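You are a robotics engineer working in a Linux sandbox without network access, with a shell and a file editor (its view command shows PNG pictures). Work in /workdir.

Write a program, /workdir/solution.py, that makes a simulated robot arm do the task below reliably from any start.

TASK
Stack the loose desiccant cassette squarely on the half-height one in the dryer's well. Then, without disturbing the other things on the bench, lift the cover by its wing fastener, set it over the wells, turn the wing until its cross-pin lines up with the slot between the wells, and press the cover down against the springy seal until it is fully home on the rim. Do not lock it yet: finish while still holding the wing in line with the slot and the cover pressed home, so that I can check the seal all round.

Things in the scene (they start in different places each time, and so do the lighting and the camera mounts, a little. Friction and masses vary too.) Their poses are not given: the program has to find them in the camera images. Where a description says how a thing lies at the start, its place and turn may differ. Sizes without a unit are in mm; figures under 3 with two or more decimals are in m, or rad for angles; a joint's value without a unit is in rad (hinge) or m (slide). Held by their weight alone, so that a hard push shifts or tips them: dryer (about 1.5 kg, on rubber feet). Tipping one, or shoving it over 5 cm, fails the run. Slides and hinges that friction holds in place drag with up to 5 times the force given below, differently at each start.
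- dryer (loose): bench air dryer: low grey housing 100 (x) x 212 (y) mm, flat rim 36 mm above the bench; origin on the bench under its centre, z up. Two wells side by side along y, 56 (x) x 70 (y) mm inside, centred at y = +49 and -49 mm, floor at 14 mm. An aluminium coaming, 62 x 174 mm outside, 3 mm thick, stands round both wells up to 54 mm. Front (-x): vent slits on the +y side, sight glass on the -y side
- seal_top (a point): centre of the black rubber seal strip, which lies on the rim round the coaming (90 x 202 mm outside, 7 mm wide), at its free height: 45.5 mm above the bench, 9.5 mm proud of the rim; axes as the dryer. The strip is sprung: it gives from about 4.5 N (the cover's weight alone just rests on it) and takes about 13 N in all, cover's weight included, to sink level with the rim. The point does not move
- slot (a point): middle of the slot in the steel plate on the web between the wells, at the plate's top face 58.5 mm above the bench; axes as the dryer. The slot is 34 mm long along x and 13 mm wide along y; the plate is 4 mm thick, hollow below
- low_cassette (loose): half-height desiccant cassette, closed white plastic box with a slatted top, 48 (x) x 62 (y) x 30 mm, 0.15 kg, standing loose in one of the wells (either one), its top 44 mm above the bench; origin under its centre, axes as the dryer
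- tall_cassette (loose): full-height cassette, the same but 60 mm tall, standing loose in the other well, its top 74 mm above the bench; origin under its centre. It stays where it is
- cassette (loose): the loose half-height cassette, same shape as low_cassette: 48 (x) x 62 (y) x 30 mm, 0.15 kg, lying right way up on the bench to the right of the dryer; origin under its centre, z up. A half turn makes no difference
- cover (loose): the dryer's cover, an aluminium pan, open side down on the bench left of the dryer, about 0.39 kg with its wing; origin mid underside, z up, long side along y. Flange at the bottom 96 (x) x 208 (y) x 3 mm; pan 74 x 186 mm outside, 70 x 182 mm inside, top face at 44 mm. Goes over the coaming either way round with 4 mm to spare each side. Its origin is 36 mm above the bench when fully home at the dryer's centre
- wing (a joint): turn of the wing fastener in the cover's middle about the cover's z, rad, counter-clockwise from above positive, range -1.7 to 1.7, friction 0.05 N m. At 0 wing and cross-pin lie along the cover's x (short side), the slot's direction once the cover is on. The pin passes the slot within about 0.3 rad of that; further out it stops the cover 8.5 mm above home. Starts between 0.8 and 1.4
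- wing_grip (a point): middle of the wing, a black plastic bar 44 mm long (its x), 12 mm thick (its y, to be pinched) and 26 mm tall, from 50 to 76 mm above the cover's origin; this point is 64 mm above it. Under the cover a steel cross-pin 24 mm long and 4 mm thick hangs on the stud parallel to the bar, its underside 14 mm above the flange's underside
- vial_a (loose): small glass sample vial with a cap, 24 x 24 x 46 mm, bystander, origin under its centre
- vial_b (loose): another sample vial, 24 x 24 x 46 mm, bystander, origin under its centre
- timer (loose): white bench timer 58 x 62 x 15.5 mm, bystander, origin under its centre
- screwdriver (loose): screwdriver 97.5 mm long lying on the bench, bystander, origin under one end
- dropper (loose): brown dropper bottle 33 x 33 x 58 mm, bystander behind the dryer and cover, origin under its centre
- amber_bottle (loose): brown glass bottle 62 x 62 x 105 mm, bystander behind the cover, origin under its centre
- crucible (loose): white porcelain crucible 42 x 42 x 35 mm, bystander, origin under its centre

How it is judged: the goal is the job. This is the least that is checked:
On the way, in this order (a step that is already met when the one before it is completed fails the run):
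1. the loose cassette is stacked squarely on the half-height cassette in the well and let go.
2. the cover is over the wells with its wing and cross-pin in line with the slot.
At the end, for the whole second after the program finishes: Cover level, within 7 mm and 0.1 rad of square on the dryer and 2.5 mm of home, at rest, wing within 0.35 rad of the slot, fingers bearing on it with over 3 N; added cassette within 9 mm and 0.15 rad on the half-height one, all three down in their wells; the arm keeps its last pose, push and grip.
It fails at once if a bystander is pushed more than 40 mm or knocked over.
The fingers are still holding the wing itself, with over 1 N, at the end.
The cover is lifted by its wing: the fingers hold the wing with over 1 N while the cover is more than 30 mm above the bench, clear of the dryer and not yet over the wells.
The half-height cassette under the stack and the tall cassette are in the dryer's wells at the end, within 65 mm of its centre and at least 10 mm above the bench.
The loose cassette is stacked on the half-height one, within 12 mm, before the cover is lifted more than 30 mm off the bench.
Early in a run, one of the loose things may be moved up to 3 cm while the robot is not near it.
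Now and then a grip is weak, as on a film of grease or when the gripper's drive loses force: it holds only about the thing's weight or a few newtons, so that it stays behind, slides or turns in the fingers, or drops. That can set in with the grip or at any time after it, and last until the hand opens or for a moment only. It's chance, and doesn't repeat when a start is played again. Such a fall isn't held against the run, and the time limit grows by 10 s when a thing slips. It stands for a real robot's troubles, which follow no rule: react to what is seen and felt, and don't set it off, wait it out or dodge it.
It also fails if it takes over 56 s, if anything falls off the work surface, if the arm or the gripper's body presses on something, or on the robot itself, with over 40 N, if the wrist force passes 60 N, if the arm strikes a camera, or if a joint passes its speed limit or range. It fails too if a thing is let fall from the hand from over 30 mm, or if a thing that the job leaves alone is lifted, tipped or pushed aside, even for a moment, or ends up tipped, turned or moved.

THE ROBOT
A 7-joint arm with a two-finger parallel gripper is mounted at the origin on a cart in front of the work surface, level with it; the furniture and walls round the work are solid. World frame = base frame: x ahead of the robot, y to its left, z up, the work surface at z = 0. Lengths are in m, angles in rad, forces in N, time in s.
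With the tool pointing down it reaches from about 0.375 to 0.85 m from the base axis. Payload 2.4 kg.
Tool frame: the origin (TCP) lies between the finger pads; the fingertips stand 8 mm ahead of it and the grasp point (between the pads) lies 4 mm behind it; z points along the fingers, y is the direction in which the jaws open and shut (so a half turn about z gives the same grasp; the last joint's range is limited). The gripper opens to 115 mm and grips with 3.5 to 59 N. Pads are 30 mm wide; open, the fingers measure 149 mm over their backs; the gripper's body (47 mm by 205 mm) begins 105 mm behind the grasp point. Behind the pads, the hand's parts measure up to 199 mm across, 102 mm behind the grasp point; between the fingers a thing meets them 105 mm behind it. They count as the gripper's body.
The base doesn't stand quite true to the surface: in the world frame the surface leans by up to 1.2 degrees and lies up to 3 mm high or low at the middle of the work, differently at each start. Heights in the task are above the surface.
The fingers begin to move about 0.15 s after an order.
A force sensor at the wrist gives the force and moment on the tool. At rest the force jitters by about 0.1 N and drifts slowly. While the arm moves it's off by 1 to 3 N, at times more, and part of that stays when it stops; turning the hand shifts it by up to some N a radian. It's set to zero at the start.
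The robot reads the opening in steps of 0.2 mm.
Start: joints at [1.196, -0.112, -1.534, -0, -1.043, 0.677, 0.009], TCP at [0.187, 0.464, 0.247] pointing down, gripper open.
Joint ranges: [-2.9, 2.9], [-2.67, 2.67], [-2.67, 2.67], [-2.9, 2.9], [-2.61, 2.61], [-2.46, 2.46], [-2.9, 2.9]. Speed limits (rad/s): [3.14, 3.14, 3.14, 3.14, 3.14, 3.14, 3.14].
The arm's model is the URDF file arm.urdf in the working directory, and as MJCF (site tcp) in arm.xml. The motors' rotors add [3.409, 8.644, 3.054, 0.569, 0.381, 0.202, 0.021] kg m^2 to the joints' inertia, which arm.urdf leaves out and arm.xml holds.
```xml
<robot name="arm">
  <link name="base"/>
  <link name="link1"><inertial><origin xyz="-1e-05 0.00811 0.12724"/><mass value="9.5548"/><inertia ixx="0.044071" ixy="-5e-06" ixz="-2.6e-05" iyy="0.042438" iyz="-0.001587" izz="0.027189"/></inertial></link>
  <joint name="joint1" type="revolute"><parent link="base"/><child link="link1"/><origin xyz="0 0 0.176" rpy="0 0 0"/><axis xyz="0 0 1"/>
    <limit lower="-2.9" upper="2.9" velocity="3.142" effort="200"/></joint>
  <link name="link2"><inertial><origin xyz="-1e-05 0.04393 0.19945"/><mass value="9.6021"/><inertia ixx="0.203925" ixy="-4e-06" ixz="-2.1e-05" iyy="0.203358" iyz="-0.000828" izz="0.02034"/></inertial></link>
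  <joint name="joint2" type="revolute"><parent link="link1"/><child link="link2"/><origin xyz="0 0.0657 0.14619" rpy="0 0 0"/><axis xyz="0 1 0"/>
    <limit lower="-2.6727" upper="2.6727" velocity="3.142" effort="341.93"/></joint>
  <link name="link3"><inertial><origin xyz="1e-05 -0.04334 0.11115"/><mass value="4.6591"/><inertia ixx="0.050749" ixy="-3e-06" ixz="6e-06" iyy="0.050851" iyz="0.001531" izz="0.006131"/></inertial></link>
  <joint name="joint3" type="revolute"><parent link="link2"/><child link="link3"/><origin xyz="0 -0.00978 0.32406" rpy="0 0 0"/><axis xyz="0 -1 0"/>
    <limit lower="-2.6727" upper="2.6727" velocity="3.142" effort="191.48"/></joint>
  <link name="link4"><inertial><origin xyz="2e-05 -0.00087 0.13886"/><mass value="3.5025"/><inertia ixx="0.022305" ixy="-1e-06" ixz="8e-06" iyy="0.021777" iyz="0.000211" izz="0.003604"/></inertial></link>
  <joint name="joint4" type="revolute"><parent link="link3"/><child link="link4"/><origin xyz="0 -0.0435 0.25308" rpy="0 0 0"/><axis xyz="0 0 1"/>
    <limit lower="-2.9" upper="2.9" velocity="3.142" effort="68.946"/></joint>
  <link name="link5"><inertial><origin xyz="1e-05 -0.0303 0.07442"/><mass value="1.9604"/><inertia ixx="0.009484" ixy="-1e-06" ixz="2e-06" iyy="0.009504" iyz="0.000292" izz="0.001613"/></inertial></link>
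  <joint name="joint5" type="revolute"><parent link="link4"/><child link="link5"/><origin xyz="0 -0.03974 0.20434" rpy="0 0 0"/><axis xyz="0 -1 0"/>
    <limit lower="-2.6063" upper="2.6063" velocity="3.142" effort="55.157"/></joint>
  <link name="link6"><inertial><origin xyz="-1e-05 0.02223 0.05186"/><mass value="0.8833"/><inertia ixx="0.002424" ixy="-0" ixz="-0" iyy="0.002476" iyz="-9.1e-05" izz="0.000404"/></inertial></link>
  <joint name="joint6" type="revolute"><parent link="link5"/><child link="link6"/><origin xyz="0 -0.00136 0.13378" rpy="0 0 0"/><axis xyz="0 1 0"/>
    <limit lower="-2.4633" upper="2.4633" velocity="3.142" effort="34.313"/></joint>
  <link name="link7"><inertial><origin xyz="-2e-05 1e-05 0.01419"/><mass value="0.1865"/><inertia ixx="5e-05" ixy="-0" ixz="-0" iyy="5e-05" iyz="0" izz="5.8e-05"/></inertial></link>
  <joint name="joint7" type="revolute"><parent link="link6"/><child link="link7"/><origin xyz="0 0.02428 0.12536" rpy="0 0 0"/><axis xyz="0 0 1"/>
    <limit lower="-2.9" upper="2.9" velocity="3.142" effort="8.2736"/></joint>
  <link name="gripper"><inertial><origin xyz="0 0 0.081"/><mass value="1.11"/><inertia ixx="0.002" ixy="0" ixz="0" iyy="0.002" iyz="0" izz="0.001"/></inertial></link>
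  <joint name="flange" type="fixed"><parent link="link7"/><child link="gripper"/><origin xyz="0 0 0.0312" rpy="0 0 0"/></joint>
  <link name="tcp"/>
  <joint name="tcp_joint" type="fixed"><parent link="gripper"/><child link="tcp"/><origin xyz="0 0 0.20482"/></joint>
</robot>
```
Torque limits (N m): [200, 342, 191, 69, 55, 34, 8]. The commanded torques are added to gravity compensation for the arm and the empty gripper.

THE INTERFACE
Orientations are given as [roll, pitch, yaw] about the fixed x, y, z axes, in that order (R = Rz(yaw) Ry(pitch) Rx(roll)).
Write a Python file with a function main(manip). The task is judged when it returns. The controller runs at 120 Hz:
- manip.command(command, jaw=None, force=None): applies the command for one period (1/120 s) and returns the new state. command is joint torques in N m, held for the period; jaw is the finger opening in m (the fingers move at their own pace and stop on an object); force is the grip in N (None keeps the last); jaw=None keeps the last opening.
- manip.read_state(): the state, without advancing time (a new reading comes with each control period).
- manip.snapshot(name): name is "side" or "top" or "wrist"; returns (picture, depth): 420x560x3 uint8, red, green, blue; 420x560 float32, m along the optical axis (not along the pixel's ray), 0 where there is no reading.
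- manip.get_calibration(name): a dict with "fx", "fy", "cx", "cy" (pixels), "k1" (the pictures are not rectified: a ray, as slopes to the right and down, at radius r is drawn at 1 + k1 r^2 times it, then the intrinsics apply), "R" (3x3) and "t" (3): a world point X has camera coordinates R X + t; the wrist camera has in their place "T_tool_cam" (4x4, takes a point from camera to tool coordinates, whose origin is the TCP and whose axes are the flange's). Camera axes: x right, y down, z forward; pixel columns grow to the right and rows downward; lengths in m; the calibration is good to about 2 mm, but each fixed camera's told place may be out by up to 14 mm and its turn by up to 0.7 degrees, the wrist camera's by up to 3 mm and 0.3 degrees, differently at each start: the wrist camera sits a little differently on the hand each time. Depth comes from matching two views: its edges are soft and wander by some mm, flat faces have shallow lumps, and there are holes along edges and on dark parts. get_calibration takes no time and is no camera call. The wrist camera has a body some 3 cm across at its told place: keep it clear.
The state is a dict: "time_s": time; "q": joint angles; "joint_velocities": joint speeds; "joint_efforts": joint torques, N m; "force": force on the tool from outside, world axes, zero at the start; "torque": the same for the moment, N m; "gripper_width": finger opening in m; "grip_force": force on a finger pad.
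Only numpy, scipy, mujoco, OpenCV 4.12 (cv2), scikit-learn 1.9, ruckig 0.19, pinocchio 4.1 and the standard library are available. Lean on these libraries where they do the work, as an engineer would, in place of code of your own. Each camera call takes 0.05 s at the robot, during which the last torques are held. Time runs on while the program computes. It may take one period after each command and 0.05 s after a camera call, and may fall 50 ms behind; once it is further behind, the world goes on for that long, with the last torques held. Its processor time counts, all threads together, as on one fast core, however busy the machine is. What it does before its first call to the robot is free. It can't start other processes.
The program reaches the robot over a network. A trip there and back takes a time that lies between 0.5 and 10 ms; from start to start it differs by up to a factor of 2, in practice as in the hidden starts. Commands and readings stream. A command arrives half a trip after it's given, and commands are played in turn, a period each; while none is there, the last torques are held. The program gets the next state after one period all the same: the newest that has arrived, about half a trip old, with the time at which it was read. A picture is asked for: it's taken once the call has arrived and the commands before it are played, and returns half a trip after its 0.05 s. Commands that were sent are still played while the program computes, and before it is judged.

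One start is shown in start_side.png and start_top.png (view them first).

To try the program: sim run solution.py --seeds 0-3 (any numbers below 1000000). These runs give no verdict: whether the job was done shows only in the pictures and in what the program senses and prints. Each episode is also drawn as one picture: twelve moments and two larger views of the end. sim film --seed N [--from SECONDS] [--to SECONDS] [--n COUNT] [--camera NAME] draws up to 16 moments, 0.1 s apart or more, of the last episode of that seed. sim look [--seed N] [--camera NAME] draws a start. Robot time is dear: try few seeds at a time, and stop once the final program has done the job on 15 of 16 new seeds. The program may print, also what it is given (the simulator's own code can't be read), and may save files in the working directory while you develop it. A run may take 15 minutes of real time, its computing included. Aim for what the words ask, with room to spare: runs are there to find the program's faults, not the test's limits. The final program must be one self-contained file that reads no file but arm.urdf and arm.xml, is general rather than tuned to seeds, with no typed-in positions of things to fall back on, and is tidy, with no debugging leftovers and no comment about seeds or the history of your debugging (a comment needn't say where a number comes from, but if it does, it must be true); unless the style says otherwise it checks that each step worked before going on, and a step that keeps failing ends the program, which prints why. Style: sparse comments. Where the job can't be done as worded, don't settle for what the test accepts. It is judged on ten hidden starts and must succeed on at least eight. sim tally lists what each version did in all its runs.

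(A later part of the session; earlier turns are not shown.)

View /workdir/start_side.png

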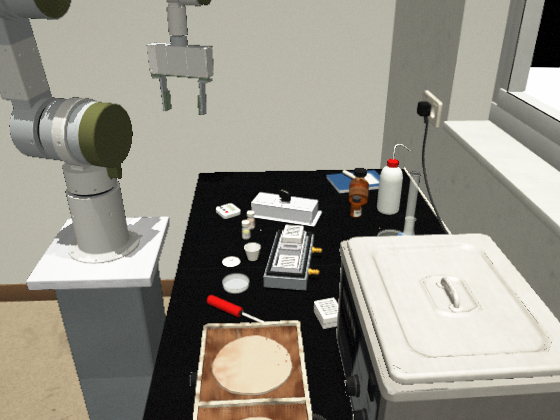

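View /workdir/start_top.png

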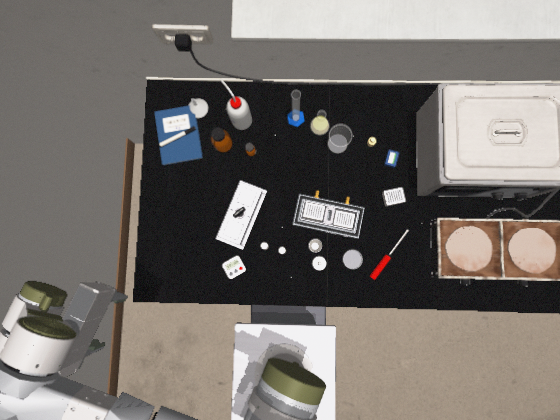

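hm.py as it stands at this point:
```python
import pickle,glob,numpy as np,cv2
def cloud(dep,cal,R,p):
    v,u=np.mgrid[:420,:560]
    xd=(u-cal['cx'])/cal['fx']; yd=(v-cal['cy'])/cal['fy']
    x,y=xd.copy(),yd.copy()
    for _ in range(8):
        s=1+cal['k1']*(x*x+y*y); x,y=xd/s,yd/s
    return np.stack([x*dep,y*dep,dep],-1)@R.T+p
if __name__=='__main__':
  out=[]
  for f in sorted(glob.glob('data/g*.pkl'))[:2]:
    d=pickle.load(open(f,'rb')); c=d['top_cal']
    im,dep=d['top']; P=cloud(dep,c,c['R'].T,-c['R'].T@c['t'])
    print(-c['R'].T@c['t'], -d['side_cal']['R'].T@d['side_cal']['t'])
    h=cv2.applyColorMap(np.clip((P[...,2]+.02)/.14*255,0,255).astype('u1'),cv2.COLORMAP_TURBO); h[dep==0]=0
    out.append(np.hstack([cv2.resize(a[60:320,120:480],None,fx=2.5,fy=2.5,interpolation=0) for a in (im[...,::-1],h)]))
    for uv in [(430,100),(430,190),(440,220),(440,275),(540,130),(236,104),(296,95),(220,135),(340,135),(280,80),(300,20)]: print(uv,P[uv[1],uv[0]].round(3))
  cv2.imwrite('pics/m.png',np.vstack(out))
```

```bash
cd /workdir; cat > part_arm.py <<'E'
import cv2
import numpy as np
import pinocchio as pin
from ruckig import InputParameter, Ruckig, Trajectory
from scipy.spatial.transform import Rotation

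cv2.setNumThreads(1)

DT = 1 / 120
ROTOR_INERTIA = np.array([3.409, 8.644, 3.054, 0.569, 0.381, 0.202, 0.021])
TORQUE_LIMIT = np.array([200, 342, 191, 69, 55, 34, 8.0])
DOWN = np.diag([-1.0, 1.0, -1.0])


def rot_z(a):
    c, s = np.cos(a), np.sin(a)
    return np.array([[c, -s, 0], [s, c, 0], [0, 0, 1]])


def tool_rotation(pose):
    return pin.exp3(np.array([pose[4], pose[5], 0.0])) @ rot_z(pose[3]) @ DOWN


class Arm:
    """Computed-torque tracking of a tool pose (x, y, z, yaw, lean about x, lean about y)."""

    KP, KD, KI = 450.0, 36.0, 2200.0

    def __init__(self, manip):
        self.model = pin.buildModelFromUrdf("arm.urdf")
        self.model.gravity.setZero()
        self.data = self.model.createData()
        self.tcp = self.model.getFrameId("tcp")
        self.manip = manip
        self.state = manip.read_state()
        self.q = np.array(self.state["q"])
        self.rest = self.q.copy()
        self.dq = np.zeros(7)
        self.bias = np.zeros(7)
        self.integrate = True
        self.jaw, self.grip = 0.115, 20.0
        p, _ = self.fk(self.q)
        self.pose = np.r_[p, self.q[0] - self.q[6], 0, 0]
        self.q = self.ik(self.pose, self.q, 5)
        self.log = []

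    def fk(self, q):
        pin.framesForwardKinematics(self.model, self.data, q)
        frame = self.data.oMf[self.tcp]
        return frame.translation.copy(), frame.rotation.copy()

    def ik(self, pose, q, steps, pull=0.0):
        goal = tool_rotation(pose)
        for i in range(steps):
            p, R = self.fk(q)
            J = pin.computeFrameJacobian(self.model, self.data, q, self.tcp, pin.LOCAL_WORLD_ALIGNED)
            error = np.r_[pose[:3] - p, pin.log3(goal @ R.T)]
            drift = np.zeros(7)
            if i == 0:
                drift[1:6] = pull * (self.rest - q)[1:6]
            q = q + drift + J.T @ np.linalg.solve(J @ J.T + 1e-5 * np.eye(6), error - J @ drift)
        return q

    def tick(self, pose=None):
        if pose is not None:
            travel = np.linalg.norm(pose[:3] - self.pose[:3])
            self.pose = np.array(pose)
            q = self.ik(self.pose, self.q, 2, 6 * travel)
        else:
            q = self.q
        dq = (q - self.q) / DT
        ddq = np.clip((dq - self.dq) / DT, -25, 25)
        s = self.state
        error = self.q - 1.5 * DT * self.dq - s["q"]
        M = pin.crba(self.model, self.data, q)
        M = np.triu(M) + np.triu(M, 1).T + np.diag(ROTOR_INERTIA)
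        if self.integrate:
            self.bias += DT * self.KI * (M @ error)
        tau = M @ (ddq + self.KP * error + self.KD * (self.dq - 1.5 * DT * ddq - s["joint_velocities"]))
        tau += pin.nonLinearEffects(self.model, self.data, q, dq) + self.bias
        self.log.append(np.r_[s['time_s'], self.q, s['q'], s['joint_velocities'], tau, self.bias, s['force'], self.pose[:3]-self.fk(s['q'])[0]])
        self.q, self.dq = q, dq
        self.state = self.manip.command(np.clip(tau, -TORQUE_LIMIT, TORQUE_LIMIT), self.jaw, self.grip)

    def wait(self, seconds):
        for _ in range(round(seconds / DT)):
            self.tick()

    def move(self, goal, speed=0.5, turn=1.8):
        delta = goal - self.pose
        scale = max(np.linalg.norm(delta[:3]), 1e-6), max(np.linalg.norm(delta[3:]), 1e-6)
        inp = InputParameter(1)
        inp.target_position = [1.0]
        inp.max_velocity = [min(speed / scale[0], turn / scale[1])]
        inp.max_acceleration = [min(1.5 / scale[0], 6 / scale[1])]
        inp.max_jerk = [min(10 / scale[0], 40 / scale[1])]
        traj = Trajectory(1)
        Ruckig(1).calculate(inp, traj)
        start = self.pose.copy()
        for t in np.arange(DT, traj.duration + DT, DT):
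            self.tick(start + delta * traj.at_time(min(t, traj.duration))[0][0])
E
cat > t1_tail.py <<'E'

import pickle,time
def main(manip):
    a=Arm(manip); out=[]
    a.wait(.1)
    def snap(n='wrist'):
        a.wait(.3)
        im,dep=manip.snapshot(n); out.append((n,im,dep,manip.get_calibration(n),a.fk(a.state['q']),a.state['q'])); a.tick()
    snap('top')
    for p in [(0.55,0.15,0.2,0.),(0.55,0.15,0.13,0.),(0.52,-0.14,0.18,0.),(0.52,-0.14,0.18,1.57),(0.52,-0.14,0.18,-1.57),(0.57,-0.33,0.2,0.5),(0.57,-0.30,0.12,0.5)]:
        a.move(np.r_[p,0,0]); snap()
    a.move(np.r_[.55,.15,.2,0,0,0]);snap('top'); snap('side')
    a.jaw=0.0; a.wait(1.2); snap()
    pickle.dump((out,np.array(a.log)),open('data/t1.pkl','wb'))
E
cat part_arm.py t1_tail.py > t1.py; sim run t1.py --seeds 0; python - <<'E'
import pickle,numpy as np,cv2
from hm import cloud
out,L=pickle.load(open('data/t1.pkl','rb'))
ims=[]
for n,im,dep,c,(p,R),q in out:
    print(n,q.round(2))
    if n=='wrist':
        T=c['T_tool_cam'];P=cloud(dep,c,R@T[:3,:3],p+R@T[:3,3])
        h=cv2.applyColorMap(np.clip((P[...,2]+.02)/.12*255,0,255).astype('u1'),cv2.COLORMAP_TURBO); h[dep==0]=0
        ims.append(np.vstack([im[...,::-1],h]))
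cv2.imwrite('pics/m.png',np.vstack([np.hstack(ims[:4]),np.hstack(ims[4:8])]))
cv2.imwrite('pics/m2.png',np.hstack([o[1][...,::-1] for o in out if o[0]!='wrist']))
np.set_printoptions(linewidth=200,suppress=True,precision=2)
for r in L[::15]: print(r[0].round(2),(r[1:8]-r[8:15])*1e3,r[29:36],r[36:39],r[39:]*1e3)
E
python -c "import matplotlib"
```

View /workdir/pics/m.png

View /workdir/pics/m2.png

```text
seed 0: ran (16.87 s)
  peaks (forces smoothed over 0.04 s; joint_speed as a share of its limit): {'wrist_N': 3.64, 'joint_speed': 0.69}
seed 0 drawn, picture: /workdir/pics/film_5_0.png
1 run
top [ 1.2  -0.13 -1.57  0.   -1.05  0.66  0.01]
wrist [ 0.27  0.09 -1.43 -0.   -0.94  0.68  0.28]
wrist [ 0.27  0.13 -1.53 -0.   -0.9   0.58  0.28]
wrist [-0.26  0.01 -1.55  0.   -0.96  0.62 -0.27]
wrist [-0.26  0.01 -1.55  0.   -0.96  0.62 -1.85]
wrist [-0.26  0.01 -1.55 -0.   -0.96  0.62  1.34]
wrist [-0.52  0.34 -1.17 -0.   -0.84  0.79 -1.04]
wrist [-0.48  0.33 -1.33 -0.   -0.82  0.66 -0.98]
top [ 0.27  0.09 -1.43  0.   -0.95  0.67  0.29]
side [ 0.27  0.09 -1.43  0.   -0.94  0.68  0.29]
wrist [ 0.27  0.09 -1.43 -0.   -0.94  0.68  0.27]
0.0 [  1.51 -22.82 -21.08  -1.58  -0.23 -18.65   1.51] [ 0.21 -4.36 -1.18 -0.02 -0.05 -0.05  0.  ] [0. 0. 0.] [0. 0. 0.]
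0.12 [  1.11  -0.28  -4.24  -1.54  -0.02 -10.87   1.55] [  2.89 -37.88 -12.32  -0.17  -0.47  -0.78   0.01] [-0.75 -0.44  1.75] [ 0.98  2.   -2.12]
0.25 [ 1.48  3.07  3.52 -1.6  -0.06 -2.62  1.52] [  4.56 -28.82 -12.83  -0.28  -0.37  -1.21   0.02] [-0.18 -0.08 -0.36] [0.79 1.93 0.39]
0.38 [ 1.49  3.69  2.6  -1.41 -0.52  0.48  1.52] [  6.28 -19.43 -10.12  -0.45  -0.2   -1.35   0.03] [-0.02  0.45  1.37] [ 0.06  0.33 -0.45]
0.55 [-0.99  2.43  1.71 -1.47 -0.86  0.38  2.25] [  7.61 -10.03  -7.76  -0.64  -0.11  -1.37   0.04] [-0.02  0.17  0.64] [ 1.37 -0.73 -0.36]
0.68 [-12.29  -3.69  -3.05  -2.06  -5.42  -3.07  10.53] [ 0.49 -9.12 -7.84 -1.56 -0.5  -1.36  0.07] [-3.43  2.43  0.95] [ 6.9  -6.1  -0.37]
0.8 [-14.54  -4.1   -4.69   0.05  -5.41  -4.02  22.44] [ -7.32 -13.65  -9.38  -2.22  -1.33  -1.37   0.17] [-1.88  1.9   0.1 ] [ 7.54 -7.75 -1.23]
0.92 [-14.82  -1.85  -2.57   0.88  -2.06  -2.44  16.66] [-11.44 -15.43 -10.55  -2.4   -1.79  -1.41   0.28] [ 0.19 -0.37 -0.76] [ 8.03 -7.2  -1.  ]
1.05 [-13.64   1.4    0.45   0.95   0.85   0.13   7.51] [-12.47 -14.94 -10.4   -2.26  -1.88  -1.43   0.33] [1.47 0.71 0.95] [ 7.85 -6.37 -0.69]
1.18 [-12.74   9.76   6.51   1.24   9.6    5.9    3.28] [-12.57  -2.28  -8.69  -2.    -1.11  -1.41   0.35] [ 2.01 -1.34  2.  ] [ 9.82 -4.15 -0.77]
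1.3 [-11.87   8.76  12.34   0.86  10.64  10.84   3.37] [-12.39   9.57   1.41  -1.89   0.7   -1.34   0.35] [-0.4  -1.34 -0.7 ] [10.65 -4.18  2.78]
1.42 [-11.01   9.19   9.34   1.     8.36  20.94   5.34] [-12.15  17.29   7.78  -1.74   1.66  -0.54   0.35] [ 2.9  -1.41 -1.09] [ 4.93 -7.59  0.6 ]
1.55 [-7.46  7.39  8.1   1.59  6.02 16.31  6.13] [-11.26  18.31  11.66  -1.49   2.06   0.59   0.36] [ 3.3  -1.68  0.89] [ 3.38 -5.37  0.56]
1.68 [-3.65  3.93  3.85  1.64  2.52  6.82  2.47] [-9.53 17.38 12.63 -1.05  2.08  1.24  0.37] [ 3.63 -3.64  0.45] [ 1.71 -2.41 -0.09]
1.8 [-0.63  0.44 -0.28  1.62  0.48  0.8  -2.57] [-8.59 15.57 11.91 -0.65  2.    1.44  0.36] [ 3.37 -2.94  0.37] [-0.05  0.07 -0.42]
1.92 [-0.59 -0.02 -1.37  0.89  0.28 -1.17 -4.23] [-8.78 15.24 10.13 -0.4   1.93  1.43  0.33] [ 2.62 -1.84  0.45] [-0.07  0.06 -0.72]
2.05 [ 0.1  -0.07 -1.36  1.03  0.3  -1.2  -4.23] [-9.03 15.92  8.26 -0.18  1.88  1.37  0.31] [ 2.57 -2.21  0.41] [-0.17  0.52 -0.69]
2.17 [ 0.02 -0.03 -1.39  0.97  0.27 -1.17 -4.24] [-8.87 16.49  6.44  0.06  1.84  1.31  0.28] [ 2.4  -1.99  0.44] [-0.19  0.43 -0.73]
2.35 [ 0.01 -0.13 -3.07  0.99  0.72 -2.49 -4.24] [-8.72 17.    4.36  0.3   1.79  1.25  0.25] [ 2.53 -2.03  0.73] [-0.24  0.42 -1.86]
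2.48 [ -0.02   0.74 -10.5    1.3    1.7  -18.78  -4.25] [-8.56 19.04 -3.02  0.69  1.67  0.79  0.23] [ 1.94 -1.85  3.27] [ 2.43  1.3  -7.56]
2.6 [  0.08  -0.37  -6.07   0.88   1.99 -20.04  -4.25] [-8.36 16.66 -7.87  0.98  1.89 -0.44  0.2 ] [ 1.6  -3.07 -0.48] [ 4.97  1.87 -4.82]
2.72 [ 0.04  0.69 -2.69  0.82  0.3  -8.36 -4.24] [-8.17 14.81 -9.27  1.18  2.07 -1.22  0.18] [ 3.33 -1.45 -1.7 ] [ 1.5   0.84 -2.69]
2.85 [ 0.06  0.46 -0.08  0.91 -0.59 -0.83 -4.25] [-7.92 13.79 -8.8   1.34  2.1  -1.44  0.15] [ 2.55 -2.53  0.33] [-0.23  0.41 -0.38]
2.98 [ 0.03  0.29  0.    0.98 -0.76  0.48 -4.23] [ -7.86  16.96 -10.14   1.6    1.85  -1.37   0.13] [ 2.71 -2.21  0.72] [-0.7   0.29 -0.24]
3.1 [ 0.02 -0.03  0.33  0.99 -0.8   0.51 -4.24] [-7.67 15.89 -9.22  1.78  1.81 -1.35  0.1 ] [ 2.97 -1.73  0.81] [-0.5   0.35  0.11]
3.28 [-0.15 -0.28  0.41  0.97 -0.75  0.4  -4.44] [-7.54 15.76 -8.89  1.98  1.7  -1.3   0.07] [ 2.59 -2.13  0.53] [-0.34  0.2   0.32]
3.4 [ -4.36  -6.4   -2.71   0.09  -4.9   -0.5  -16.65] [-8.89  9.97 -9.05  1.97  1.38 -1.21  0.03] [ 2.57 -0.24  0.53] [-1.73 -4.13  2.04]
3.52 [ -7.67  -7.94  -4.22   0.23 -12.51  -4.39 -37.81] [-10.66  -7.02  -8.88   1.76   0.19  -1.1   -0.12] [ 4.03 -0.19 -0.27] [-4.29 -7.89  1.74]
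3.65 [-11.05  -5.96  -2.69   0.45  -9.1   -5.36 -36.45] [-11.92 -14.49 -10.49   1.72  -1.24  -1.18  -0.3 ] [ 1.59 -1.28 -0.68] [ -2.33 -10.05   1.83]
3.78 [-11.33  -2.31  -0.18   1.09  -3.86  -0.48 -26.47] [-11.87 -16.8  -10.42   1.89  -1.81  -1.31  -0.43] [ 2.81 -2.94  1.67] [-1.72 -9.67  1.54]
3.9 [-10.86   0.73   6.54   1.33  -1.85  10.52 -16.47] [-11.91 -15.44  -8.61   2.08  -1.99  -1.04  -0.48] [ 2.98 -3.47 -0.4 ] [-2.57 -8.8   3.58]
4.03 [-6.12  3.95 10.63  1.53 -0.16 19.69 -5.28] [-10.65 -14.35   1.33   2.33  -1.89  -0.11  -0.49] [ 1.76 -3.3   0.33] [-3.46 -4.49  3.93]
4.15 [-2.14  5.9   5.24 -0.08  0.6  12.33  5.44] [-9.53  1.58  6.42  2.55 -1.96  0.87 -0.46] [ 2.91 -4.57  1.25] [-2.89 -1.51 -0.18]
4.28 [ 0.03  2.03  1.91 -1.06  1.42  3.89 10.75] [-8.65 10.19  9.41  2.5  -1.76  1.27 -0.4 ] [ 2.66 -2.55  0.78] [-0.26 -0.47  0.06]
4.4 [ 0.04  0.71  0.08 -1.28  1.4   1.04 10.73] [-9.02 14.84  9.35  2.24 -1.61  1.38 -0.33] [ 2.24 -1.93  0.51] [ 0.07 -0.62 -0.21]
4.53 [ 0.18  0.19 -0.2  -1.29  1.37  0.36 10.73] [-8.87 15.42  9.52  1.99 -1.38  1.37 -0.27] [ 2.69 -1.8   0.56] [ 0.26 -0.6  -0.08]
4.7 [ 0.18 -0.17 -0.19 -1.32  1.42  0.36 10.48] [-8.74 15.71  9.23  1.74 -1.19  1.37 -0.2 ] [ 2.49 -2.03  0.52] [ 0.32 -0.63  0.12]
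4.82 [  0.2   -0.09  -0.28  -1.29   1.36   0.35 -11.82] [-8.58 15.42  9.08  1.49 -1.    1.36 -0.17] [ 2.59 -2.04  0.35] [ 0.26 -0.58  0.02]
4.95 [  0.18  -0.11  -0.26  -1.29   1.41   0.35 -39.48] [-8.41 15.09  8.95  1.24 -0.79  1.35 -0.28] [ 2.76 -1.65  0.6 ] [ 0.29 -0.6   0.05]
5.08 [  0.2   -0.11  -0.23  -1.28   1.4    0.34 -49.73] [-8.24 14.82  8.79  0.99 -0.59  1.34 -0.44] [ 2.29 -1.84 -0.43] [ 0.31 -0.59  0.07]
5.2 [  0.2   -0.1   -0.26  -1.29   1.39   0.35 -40.77] [-8.07 14.52  8.65  0.73 -0.39  1.33 -0.59] [ 2.02 -1.75 -0.05] [ 0.28 -0.59  0.05]
5.32 [  0.18  -0.12  -0.25  -1.29   1.41   0.34 -29.34] [-7.91 14.21  8.51  0.48 -0.19  1.32 -0.66] [ 1.17 -0.2  -0.22] [ 0.3  -0.6   0.06]
5.45 [  0.19  -0.11  -0.25  -1.29   1.4    0.34 -23.33] [-7.75 13.91  8.36  0.22  0.01  1.31 -0.68] [0.38 0.03 0.92] [ 0.29 -0.6   0.05]
5.58 [  0.18  -0.1   -0.25  -1.3    1.41   0.34 -21.38] [-7.59 13.6   8.22 -0.03  0.21  1.3  -0.67] [-0.4   0.36  1.29] [ 0.29 -0.61  0.05]
5.7 [  0.18  -0.12  -0.24  -1.28   1.4    0.34 -12.12] [-7.44 13.3   8.08 -0.28  0.41  1.29 -0.66] [-0.55  0.07  1.09] [ 0.3  -0.6   0.06]
5.82 [ 0.18 -0.1  -0.25 -1.29  1.41  0.34  7.34] [-7.29 13.    7.94 -0.54  0.62  1.28 -0.6 ] [-0.79 -0.05  0.79] [ 0.3  -0.6   0.05]
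5.95 [ 0.19 -0.09 -0.25 -1.29  1.41  0.35 20.44] [-7.15 12.7   7.79 -0.79  0.82  1.27 -0.49] [-0.79  0.21  0.71] [ 0.29 -0.6   0.05]
6.08 [ 0.19 -0.1  -0.24 -1.29  1.42  0.34 20.69] [-7.   12.39  7.65 -1.05  1.02  1.26 -0.37] [-1.08  0.19  0.68] [ 0.3  -0.6   0.05]
6.2 [ 0.2  -0.1  -0.24 -1.29  1.41  0.34 20.69] [-6.84 12.09  7.51 -1.3   1.22  1.25 -0.24] [-1.04  0.27  0.65] [ 0.3  -0.6   0.05]
6.38 [ 0.19 -0.11 -0.24 -1.29  1.42  0.33 20.79] [-6.7  11.78  7.37 -1.55  1.42  1.24 -0.12] [-0.98  0.3   0.5 ] [ 0.31 -0.6   0.06]
6.5 [ 0.19 -0.09 -0.25 -1.31  1.41  0.32 36.47] [-6.55 11.48  7.23 -1.81  1.63  1.23  0.03] [-1.43  0.2   0.49] [ 0.3  -0.61  0.05]
6.62 [ 0.19 -0.11 -0.26 -1.28  1.38  0.35 49.9 ] [-6.41 11.18  7.08 -2.06  1.83  1.23  0.24] [-1.15  0.37  0.78] [ 0.28 -0.59  0.05]
6.75 [ 0.17 -0.12 -0.24 -1.3   0.52  0.36 52.09] [-6.27 10.87  6.93 -2.32  1.98  1.22  0.44] [-0.16  0.01  0.83] [-0.11 -0.51 -0.  ]
6.88 [ 0.21 -0.1  -0.25 -0.23  0.01  0.33 40.75] [-6.08 10.63  6.66 -2.46  1.98  1.25  0.59] [ 0.94 -0.08  1.67] [-0.21  0.06 -0.07]
7.0 [ 0.18 -0.1  -0.25  0.05  0.01  0.33 28.78] [-5.79 10.38  6.37 -2.44  1.95  1.29  0.66] [1.12 0.03 1.  ] [-0.18  0.17 -0.08]
7.12 [ 0.18 -0.1  -0.23  0.05  0.02  0.33 22.96] [-5.49 10.14  6.07 -2.41  1.92  1.32  0.68] [ 1.23 -0.06  1.57] [-0.17  0.17 -0.07]
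7.25 [ 0.2  -0.1  -0.24  0.04  0.    0.33 21.46] [-5.2   9.91  5.78 -2.37  1.9   1.35  0.67] [ 1.8  -0.58 -0.07] [-0.18  0.18 -0.08]
7.38 [ 0.18 -0.1  -0.25  0.04  0.01  0.34 21.68] [-4.91  9.69  5.48 -2.34  1.87  1.38  0.67] [ 2.86 -1.46  0.61] [-0.19  0.17 -0.08]
7.5 [ 0.2  -0.1  -0.25  0.05  0.    0.34 22.1 ] [-4.61  9.45  5.18 -2.31  1.84  1.42  0.66] [ 2.37 -2.03  0.88] [-0.19  0.18 -0.08]
7.62 [ 0.19 -0.09 -0.24  0.05  0.01  0.34 22.43] [-4.32  9.21  4.89 -2.28  1.81  1.45  0.66] [ 2.17 -2.87 -0.13] [-0.18  0.17 -0.08]
7.75 [ 0.2  -0.1  -0.24  0.05  0.    0.34 22.55] [-4.02  8.97  4.59 -2.24  1.79  1.48  0.66] [ 1.7  -3.42  1.04] [-0.18  0.18 -0.08]
7.88 [ 0.2  -0.09 -0.24  0.05  0.01 -0.51 22.55] [-3.73  8.74  4.3  -2.21  1.76  1.5   0.66] [ 2.33 -3.44  1.26] [ 0.12  0.1  -0.08]
8.0 [ 0.19 -0.11 -0.26  0.06 -0.   -1.04 22.54] [-3.44  8.5   4.05 -2.18  1.78  1.43  0.66] [ 1.05 -5.11  0.68] [ 0.3   0.06 -0.08]
8.12 [ 0.2  -0.11 -0.25  0.04  0.   -1.03 22.4 ] [-3.14  8.28  3.78 -2.14  1.79  1.36  0.66] [ 0.55 -5.17  1.1 ] [ 0.3   0.05 -0.07]
8.25 [ 0.2  -0.1  -0.25  0.05 -0.01 -1.05 13.77] [-2.84  8.04  3.53 -2.11  1.8   1.29  0.66] [ 0.88 -6.1   0.63] [ 0.3   0.06 -0.08]
8.38 [ 0.2  -0.11 -0.24  0.04 -0.   -1.04 -6.05] [-2.55  7.8   3.27 -2.08  1.82  1.22  0.61] [ 0.05 -6.29  0.6 ] [ 0.3   0.05 -0.07]
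8.5 [  0.2   -0.1   -0.24   0.04  -0.    -1.05 -20.16] [-2.24  7.57  3.02 -2.04  1.83  1.14  0.5 ] [ 0.24 -5.62  0.64] [ 0.3   0.05 -0.08]
8.62 [  0.19  -0.09  -0.24   0.06  -0.    -1.04 -20.64] [-1.95  7.33  2.76 -2.01  1.85  1.07  0.37] [ 0.22 -5.74  0.62] [ 0.3   0.06 -0.08]
8.75 [  0.18  -0.1   -0.25   0.05   0.02  -1.04 -20.63] [-1.65  7.1   2.51 -1.97  1.86  1.    0.25] [ 0.12 -5.7   0.57] [ 0.3   0.04 -0.08]
8.93 [  0.19  -0.11  -0.25   0.06  -0.01  -1.04 -20.66] [-1.35  6.85  2.26 -1.94  1.87  0.93  0.12] [ 0.16 -5.7   0.74] [ 0.3   0.05 -0.07]
9.05 [ -2.52   1.97   2.24  -0.12   0.    -0.09 -36.56] [-1.99  7.97  2.53 -1.98  1.92  0.85 -0.03] [-0.49 -5.51  0.89] [ 0.48 -1.89  0.17]
9.18 [ -4.42   3.44   5.62  -0.14   0.1    4.9  -53.06] [-6.22 12.72  5.8  -2.37  1.99  0.92 -0.24] [ 0.21 -5.13  0.26] [-0.05 -3.38  1.24]
9.3 [ -4.28   3.97   5.28   0.7    0.81   5.37 -58.24] [-8.68 15.88  8.88 -2.48  2.01  1.18 -0.46] [ 0.54 -5.5   0.  ] [ 0.05 -3.37  0.83]
9.43 [ -3.32   3.41   4.6    0.88   1.09   3.34 -47.14] [-9.41 17.03 10.49 -2.38  2.    1.35 -0.62] [ 1.66 -4.55  2.16] [ 0.78 -3.06  0.77]
9.55 [ -3.12   3.47   4.02   0.85   1.2    2.18 -33.28] [-9.56 17.28 11.06 -2.22  2.01  1.41 -0.71] [ 2.5  -4.49  0.01] [ 0.92 -3.09  0.4 ]
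9.68 [ -2.92   3.48   4.16   0.84   1.31   1.89 -25.99] [-9.55 17.22 11.27 -2.05  2.01  1.43 -0.73] [ 3.33 -4.62  1.74] [ 1.09 -3.11  0.45]
9.8 [ -2.78   3.7    4.3    0.86   1.34   1.98 -23.82] [-9.49 17.32 11.32 -1.88  2.02  1.43 -0.72] [ 2.4  -3.01  1.1 ] [ 1.07 -3.09  0.35]
9.93 [ -2.68   3.84   4.6    0.85   1.41   2.17 -23.79] [-9.44 17.46 11.44 -1.7   2.02  1.43 -0.71] [ 2.25 -1.84 -0.35] [ 1.09 -3.12  0.4 ]
10.05 [ -2.57   3.96   4.81   0.87   1.47   2.35 -24.24] [-9.42 17.61 11.56 -1.53  2.03  1.43 -0.71] [ 2.33 -0.55  0.18] [ 1.08 -3.11  0.4 ]
10.18 [ -1.87   3.42   4.24   1.02   1.23   2.25 -19.75] [-9.27 17.54 11.68 -1.34  2.03  1.45 -0.7 ] [ 1.89 -0.6   0.81] [ 0.97 -2.35  0.34]
10.3 [-0.95  1.54  1.86  1.08  0.67  0.85 -0.08] [-8.63 16.76 11.51 -1.08  2.    1.45 -0.67] [ 2.23 -1.93  1.12] [ 0.62 -1.    0.13]
10.42 [-0.26  0.07 -0.53  1.05  0.18 -0.56 19.52] [-8.58 16.12 10.62 -0.86  1.96  1.43 -0.56] [ 2.14 -1.1   0.83] [ 0.22  0.15 -0.33]
10.55 [-0.34 -0.14 -0.79  0.8   0.24 -0.96 22.85] [-8.84 15.93  9.59 -0.68  1.94  1.38 -0.42] [ 1.86 -0.27  0.6 ] [ 0.19  0.06 -0.33]
10.68 [ 0.08 -0.11 -0.82  0.9   0.22 -0.94 22.85] [-8.92 16.1   8.53 -0.5   1.93  1.33 -0.28] [ 1.8  -0.6   0.73] [ 0.33  0.36 -0.37]
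10.8 [-0.03 -0.12 -0.82  0.83  0.21 -0.91 22.84] [-8.79 16.15  7.53 -0.3   1.92  1.27 -0.15] [ 1.78 -0.58  0.62] [ 0.26  0.27 -0.37]
10.98 [ 0.96 -0.63 -4.97  0.87  0.53 -4.25 23.83] [-8.4  16.34  5.7  -0.08  1.89  1.2  -0.01] [ 1.96 -0.64  1.25] [ 0.27  1.22 -2.78]
11.1 [  6.7   -2.49 -13.93   1.86   0.54 -22.95  26.42] [-2.44 18.07 -3.83  0.76  1.59  0.54  0.15] [ 1.19 -3.3   2.92] [ 4.95  3.88 -7.78]
11.22 [  3.34  -6.56  -9.65   0.39   1.56 -20.17  16.81] [ 4.67  2.53 -8.31  1.4   1.87 -0.7   0.27] [ 1.75  0.61 -0.7 ] [ 5.12  0.65 -2.91]
11.35 [ 1.86 -2.23 -5.31  0.62  0.13 -7.95  6.03] [  7.43 -10.4  -10.25   1.65   2.04  -1.36   0.33] [ 1.7  -0.82  0.02] [ 1.32  1.37 -2.46]
11.48 [ 0.4  -0.79  0.19  0.6  -0.3  -0.18 -0.85] [  8.16 -17.01  -9.36   1.72   2.12  -1.51   0.33] [ 1.76 -0.47 -1.23] [0.41 0.41 0.52]
11.6 [ 0.06  0.73 -0.19  0.89 -0.94  1.23 -2.36] [  8.97 -14.74 -10.47   2.     1.88  -1.39   0.32] [ 1.95 -0.78  1.15] [-0.8   0.91 -0.67]
11.72 [ 0.01  0.24  0.93  0.88 -0.72  1.09 -2.37] [  8.88 -14.6   -9.34   2.13   1.83  -1.32   0.31] [ 1.97 -1.11  0.97] [-0.09  0.51  0.27]
11.91 [-0.03  0.22  0.98  0.83 -0.64  1.04 -2.35] [  8.86 -13.15  -8.87   2.31   1.7   -1.23   0.29] [ 1.91 -0.81  0.53] [-0.03  0.44  0.32]
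12.03 [ 2.53 -2.75 -1.85  0.74 -4.   -0.89  4.83] [  9.61 -14.02  -8.58   2.53   1.47  -1.14   0.29] [ 1.7  -3.15 -0.19] [-0.85  3.5   0.58]
12.16 [  5.28  -6.    -5.2   -0.57 -13.37  -7.69  17.29] [ 11.29 -18.35  -9.1    2.64   0.32  -1.19   0.32] [ 2.7  -2.68 -0.49] [-3.23  7.28  0.34]
12.28 [  8.79  -7.46  -6.43  -0.75 -10.56  -6.75  28.45] [ 11.69 -19.7  -11.07   2.57  -1.18  -1.3    0.39] [ 2.03 -1.94 -0.35] [-2.33 10.05  0.96]
12.41 [ 9.36 -5.57 -4.58 -1.52 -5.42 -2.81 30.53] [ 11.28 -19.5  -12.     2.32  -1.87  -1.41   0.48] [1.11 0.4  0.69] [-1.52  9.49  1.16]
12.53 [11.03 -4.12 -1.45 -1.36 -2.6   0.11 25.39] [ 11.24 -17.78 -11.9    2.05  -2.06  -1.42   0.55] [1.69 1.13 1.46] [-0.38  9.89  2.13]
12.66 [11.18 -2.04  0.32 -1.38 -1.1   3.81 21.11] [ 11.55 -16.83 -10.8    1.77  -2.02  -1.35   0.58] [ 2.18 -2.43  1.15] [-1.15  9.81  1.98]
12.78 [11.28  0.51  5.82 -1.31 -0.49 14.72 18.92] [ 11.8  -15.39  -8.89   1.49  -2.01  -0.83   0.59] [ 1.11 -1.54  1.53] [-3.23  9.67  3.53]
12.91 [ 9.66  4.12 12.19 -2.01 -0.22 19.23 15.72] [ 11.62 -14.59   0.94   0.98  -1.88   0.23   0.59] [ 2.5  -1.05 -1.33] [-2.75  7.77  4.89]
13.03 [ 5.36  7.32  6.88 -2.14  1.59 11.88  3.45] [10.01  2.47  6.45  0.46 -1.86  1.07  0.57] [ 3.13 -0.58  2.62] [-1.88  3.85  0.12]
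13.16 [  1.62   2.22   3.1   -2.26   4.78   4.64 -10.25] [ 9.22 10.71 10.07 -0.05 -1.28  1.36  0.51] [ 2.62 -0.38  0.94] [1.61 0.97 0.96]
13.28 [  0.38   0.61  -0.67  -1.45   5.3    1.81 -15.52] [ 8.77 15.11  9.7  -0.43 -0.6   1.42  0.42] [ 2.55 -2.25  0.5 ] [ 1.52 -0.06 -0.24]
13.41 [ -0.02   0.08  -0.49  -1.46   5.4    1.41 -15.52] [ 9.14 15.04  9.75 -0.7   0.22  1.37  0.32] [ 2.55 -2.07  0.67] [ 1.9  -0.19  0.16]
13.53 [ -0.     0.02  -0.39  -1.4    5.46   1.35 -15.54] [ 8.9  15.81  9.27 -0.99  0.99  1.34  0.23] [ 2.29 -1.93  0.34] [ 1.98 -0.13  0.25]
13.71 [ -0.02   0.11  -0.61  -1.4    2.     1.48 -15.53] [ 8.71 16.16  8.88 -1.29  1.49  1.35  0.14] [ 2.65 -2.18  0.78] [ 0.29 -0.62 -0.2 ]
13.83 [ -0.04   0.07  -0.48  -1.41   2.08   1.38 -15.53] [ 8.5  16.6   8.36 -1.58  1.75  1.4   0.04] [ 2.42 -2.23  0.64] [ 0.42 -0.59 -0.11]
14.01 [ -0.03  -0.23  -0.5   -1.41   0.23  -0.49 -15.54] [ 8.29 17.03  7.76 -1.87  1.94  1.43 -0.05] [ 2.41 -2.11  0.76] [ 0.27 -0.63 -0.1 ]
14.13 [ -0.05  -0.27  -0.5   -1.41  -0.03  -0.71 -15.53] [ 8.1  16.19  7.33 -2.17  1.93  1.39 -0.15] [ 2.55 -2.06  0.67] [ 0.23 -0.65 -0.1 ]
14.26 [ -0.06  -0.31  -0.46  -0.59  -0.01  -0.73 -13.33] [ 7.92 15.48  6.83 -2.41  1.91  1.35 -0.24] [ 2.48 -2.23  0.45] [ 0.17 -0.27 -0.06]
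14.38 [-0.05 -0.27 -0.52  0.05 -0.04 -0.72 -5.68] [ 7.89 14.78  6.31 -2.43  1.9   1.32 -0.29] [ 2.52 -2.26  0.65] [ 0.04  0.01 -0.13]
14.51 [-0.03 -0.28 -0.5   0.12 -0.02 -0.71 -1.09] [ 7.86 14.06  5.8  -2.41  1.88  1.28 -0.31] [ 2.53 -2.02  0.88] [ 0.04  0.06 -0.11]
14.63 [-0.03 -0.28 -0.49  0.09 -0.03 -0.7   0.48] [ 7.82 13.38  5.27 -2.39  1.86  1.24 -0.31] [ 2.47 -2.29  0.61] [ 0.05  0.04 -0.11]
14.76 [-0.04 -0.27 -0.5   0.1  -0.03 -0.72  0.62] [ 7.79 12.68  4.76 -2.37  1.84  1.2  -0.31] [ 2.53 -2.17  0.61] [ 0.05  0.04 -0.12]
14.88 [-0.04 -0.29 -0.49  0.11 -0.03 -0.72  0.63] [ 7.75 11.98  4.24 -2.34  1.82  1.16 -0.3 ] [ 2.41 -2.17  0.6 ] [ 0.06  0.04 -0.1 ]
15.01 [-0.04 -0.27 -0.5   0.11 -0.05 -0.72  0.63] [ 7.72 11.29  3.72 -2.32  1.8   1.12 -0.3 ] [ 2.39 -2.14  0.69] [ 0.03  0.04 -0.12]
15.13 [-0.04 -0.29 -0.51  0.13 -0.03 -0.73  0.62] [ 7.69 10.58  3.2  -2.29  1.78  1.08 -0.3 ] [ 2.51 -2.11  0.69] [ 0.05  0.05 -0.11]
15.26 [-0.03 -0.28 -0.5   0.11 -0.03 -0.71  0.62] [ 7.65  9.88  2.68 -2.27  1.76  1.04 -0.29] [ 2.42 -2.16  0.65] [ 0.04  0.05 -0.11]
15.38 [-0.04 -0.28 -0.51  0.11 -0.02 -0.72  0.62] [ 7.62  9.18  2.15 -2.25  1.75  1.   -0.29] [ 2.41 -2.18  0.6 ] [ 0.05  0.04 -0.12]
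15.51 [-0.03 -0.29 -0.49  0.11 -0.04 -0.71  0.62] [ 7.59  8.48  1.64 -2.22  1.73  0.97 -0.29] [ 2.46 -2.21  0.6 ] [ 0.05  0.05 -0.1 ]
Traceback (most recent call last):
  File "<string>", line 1, in <module>
    import matplotlib
ModuleNotFoundError: No module named 'matplotlib'
```

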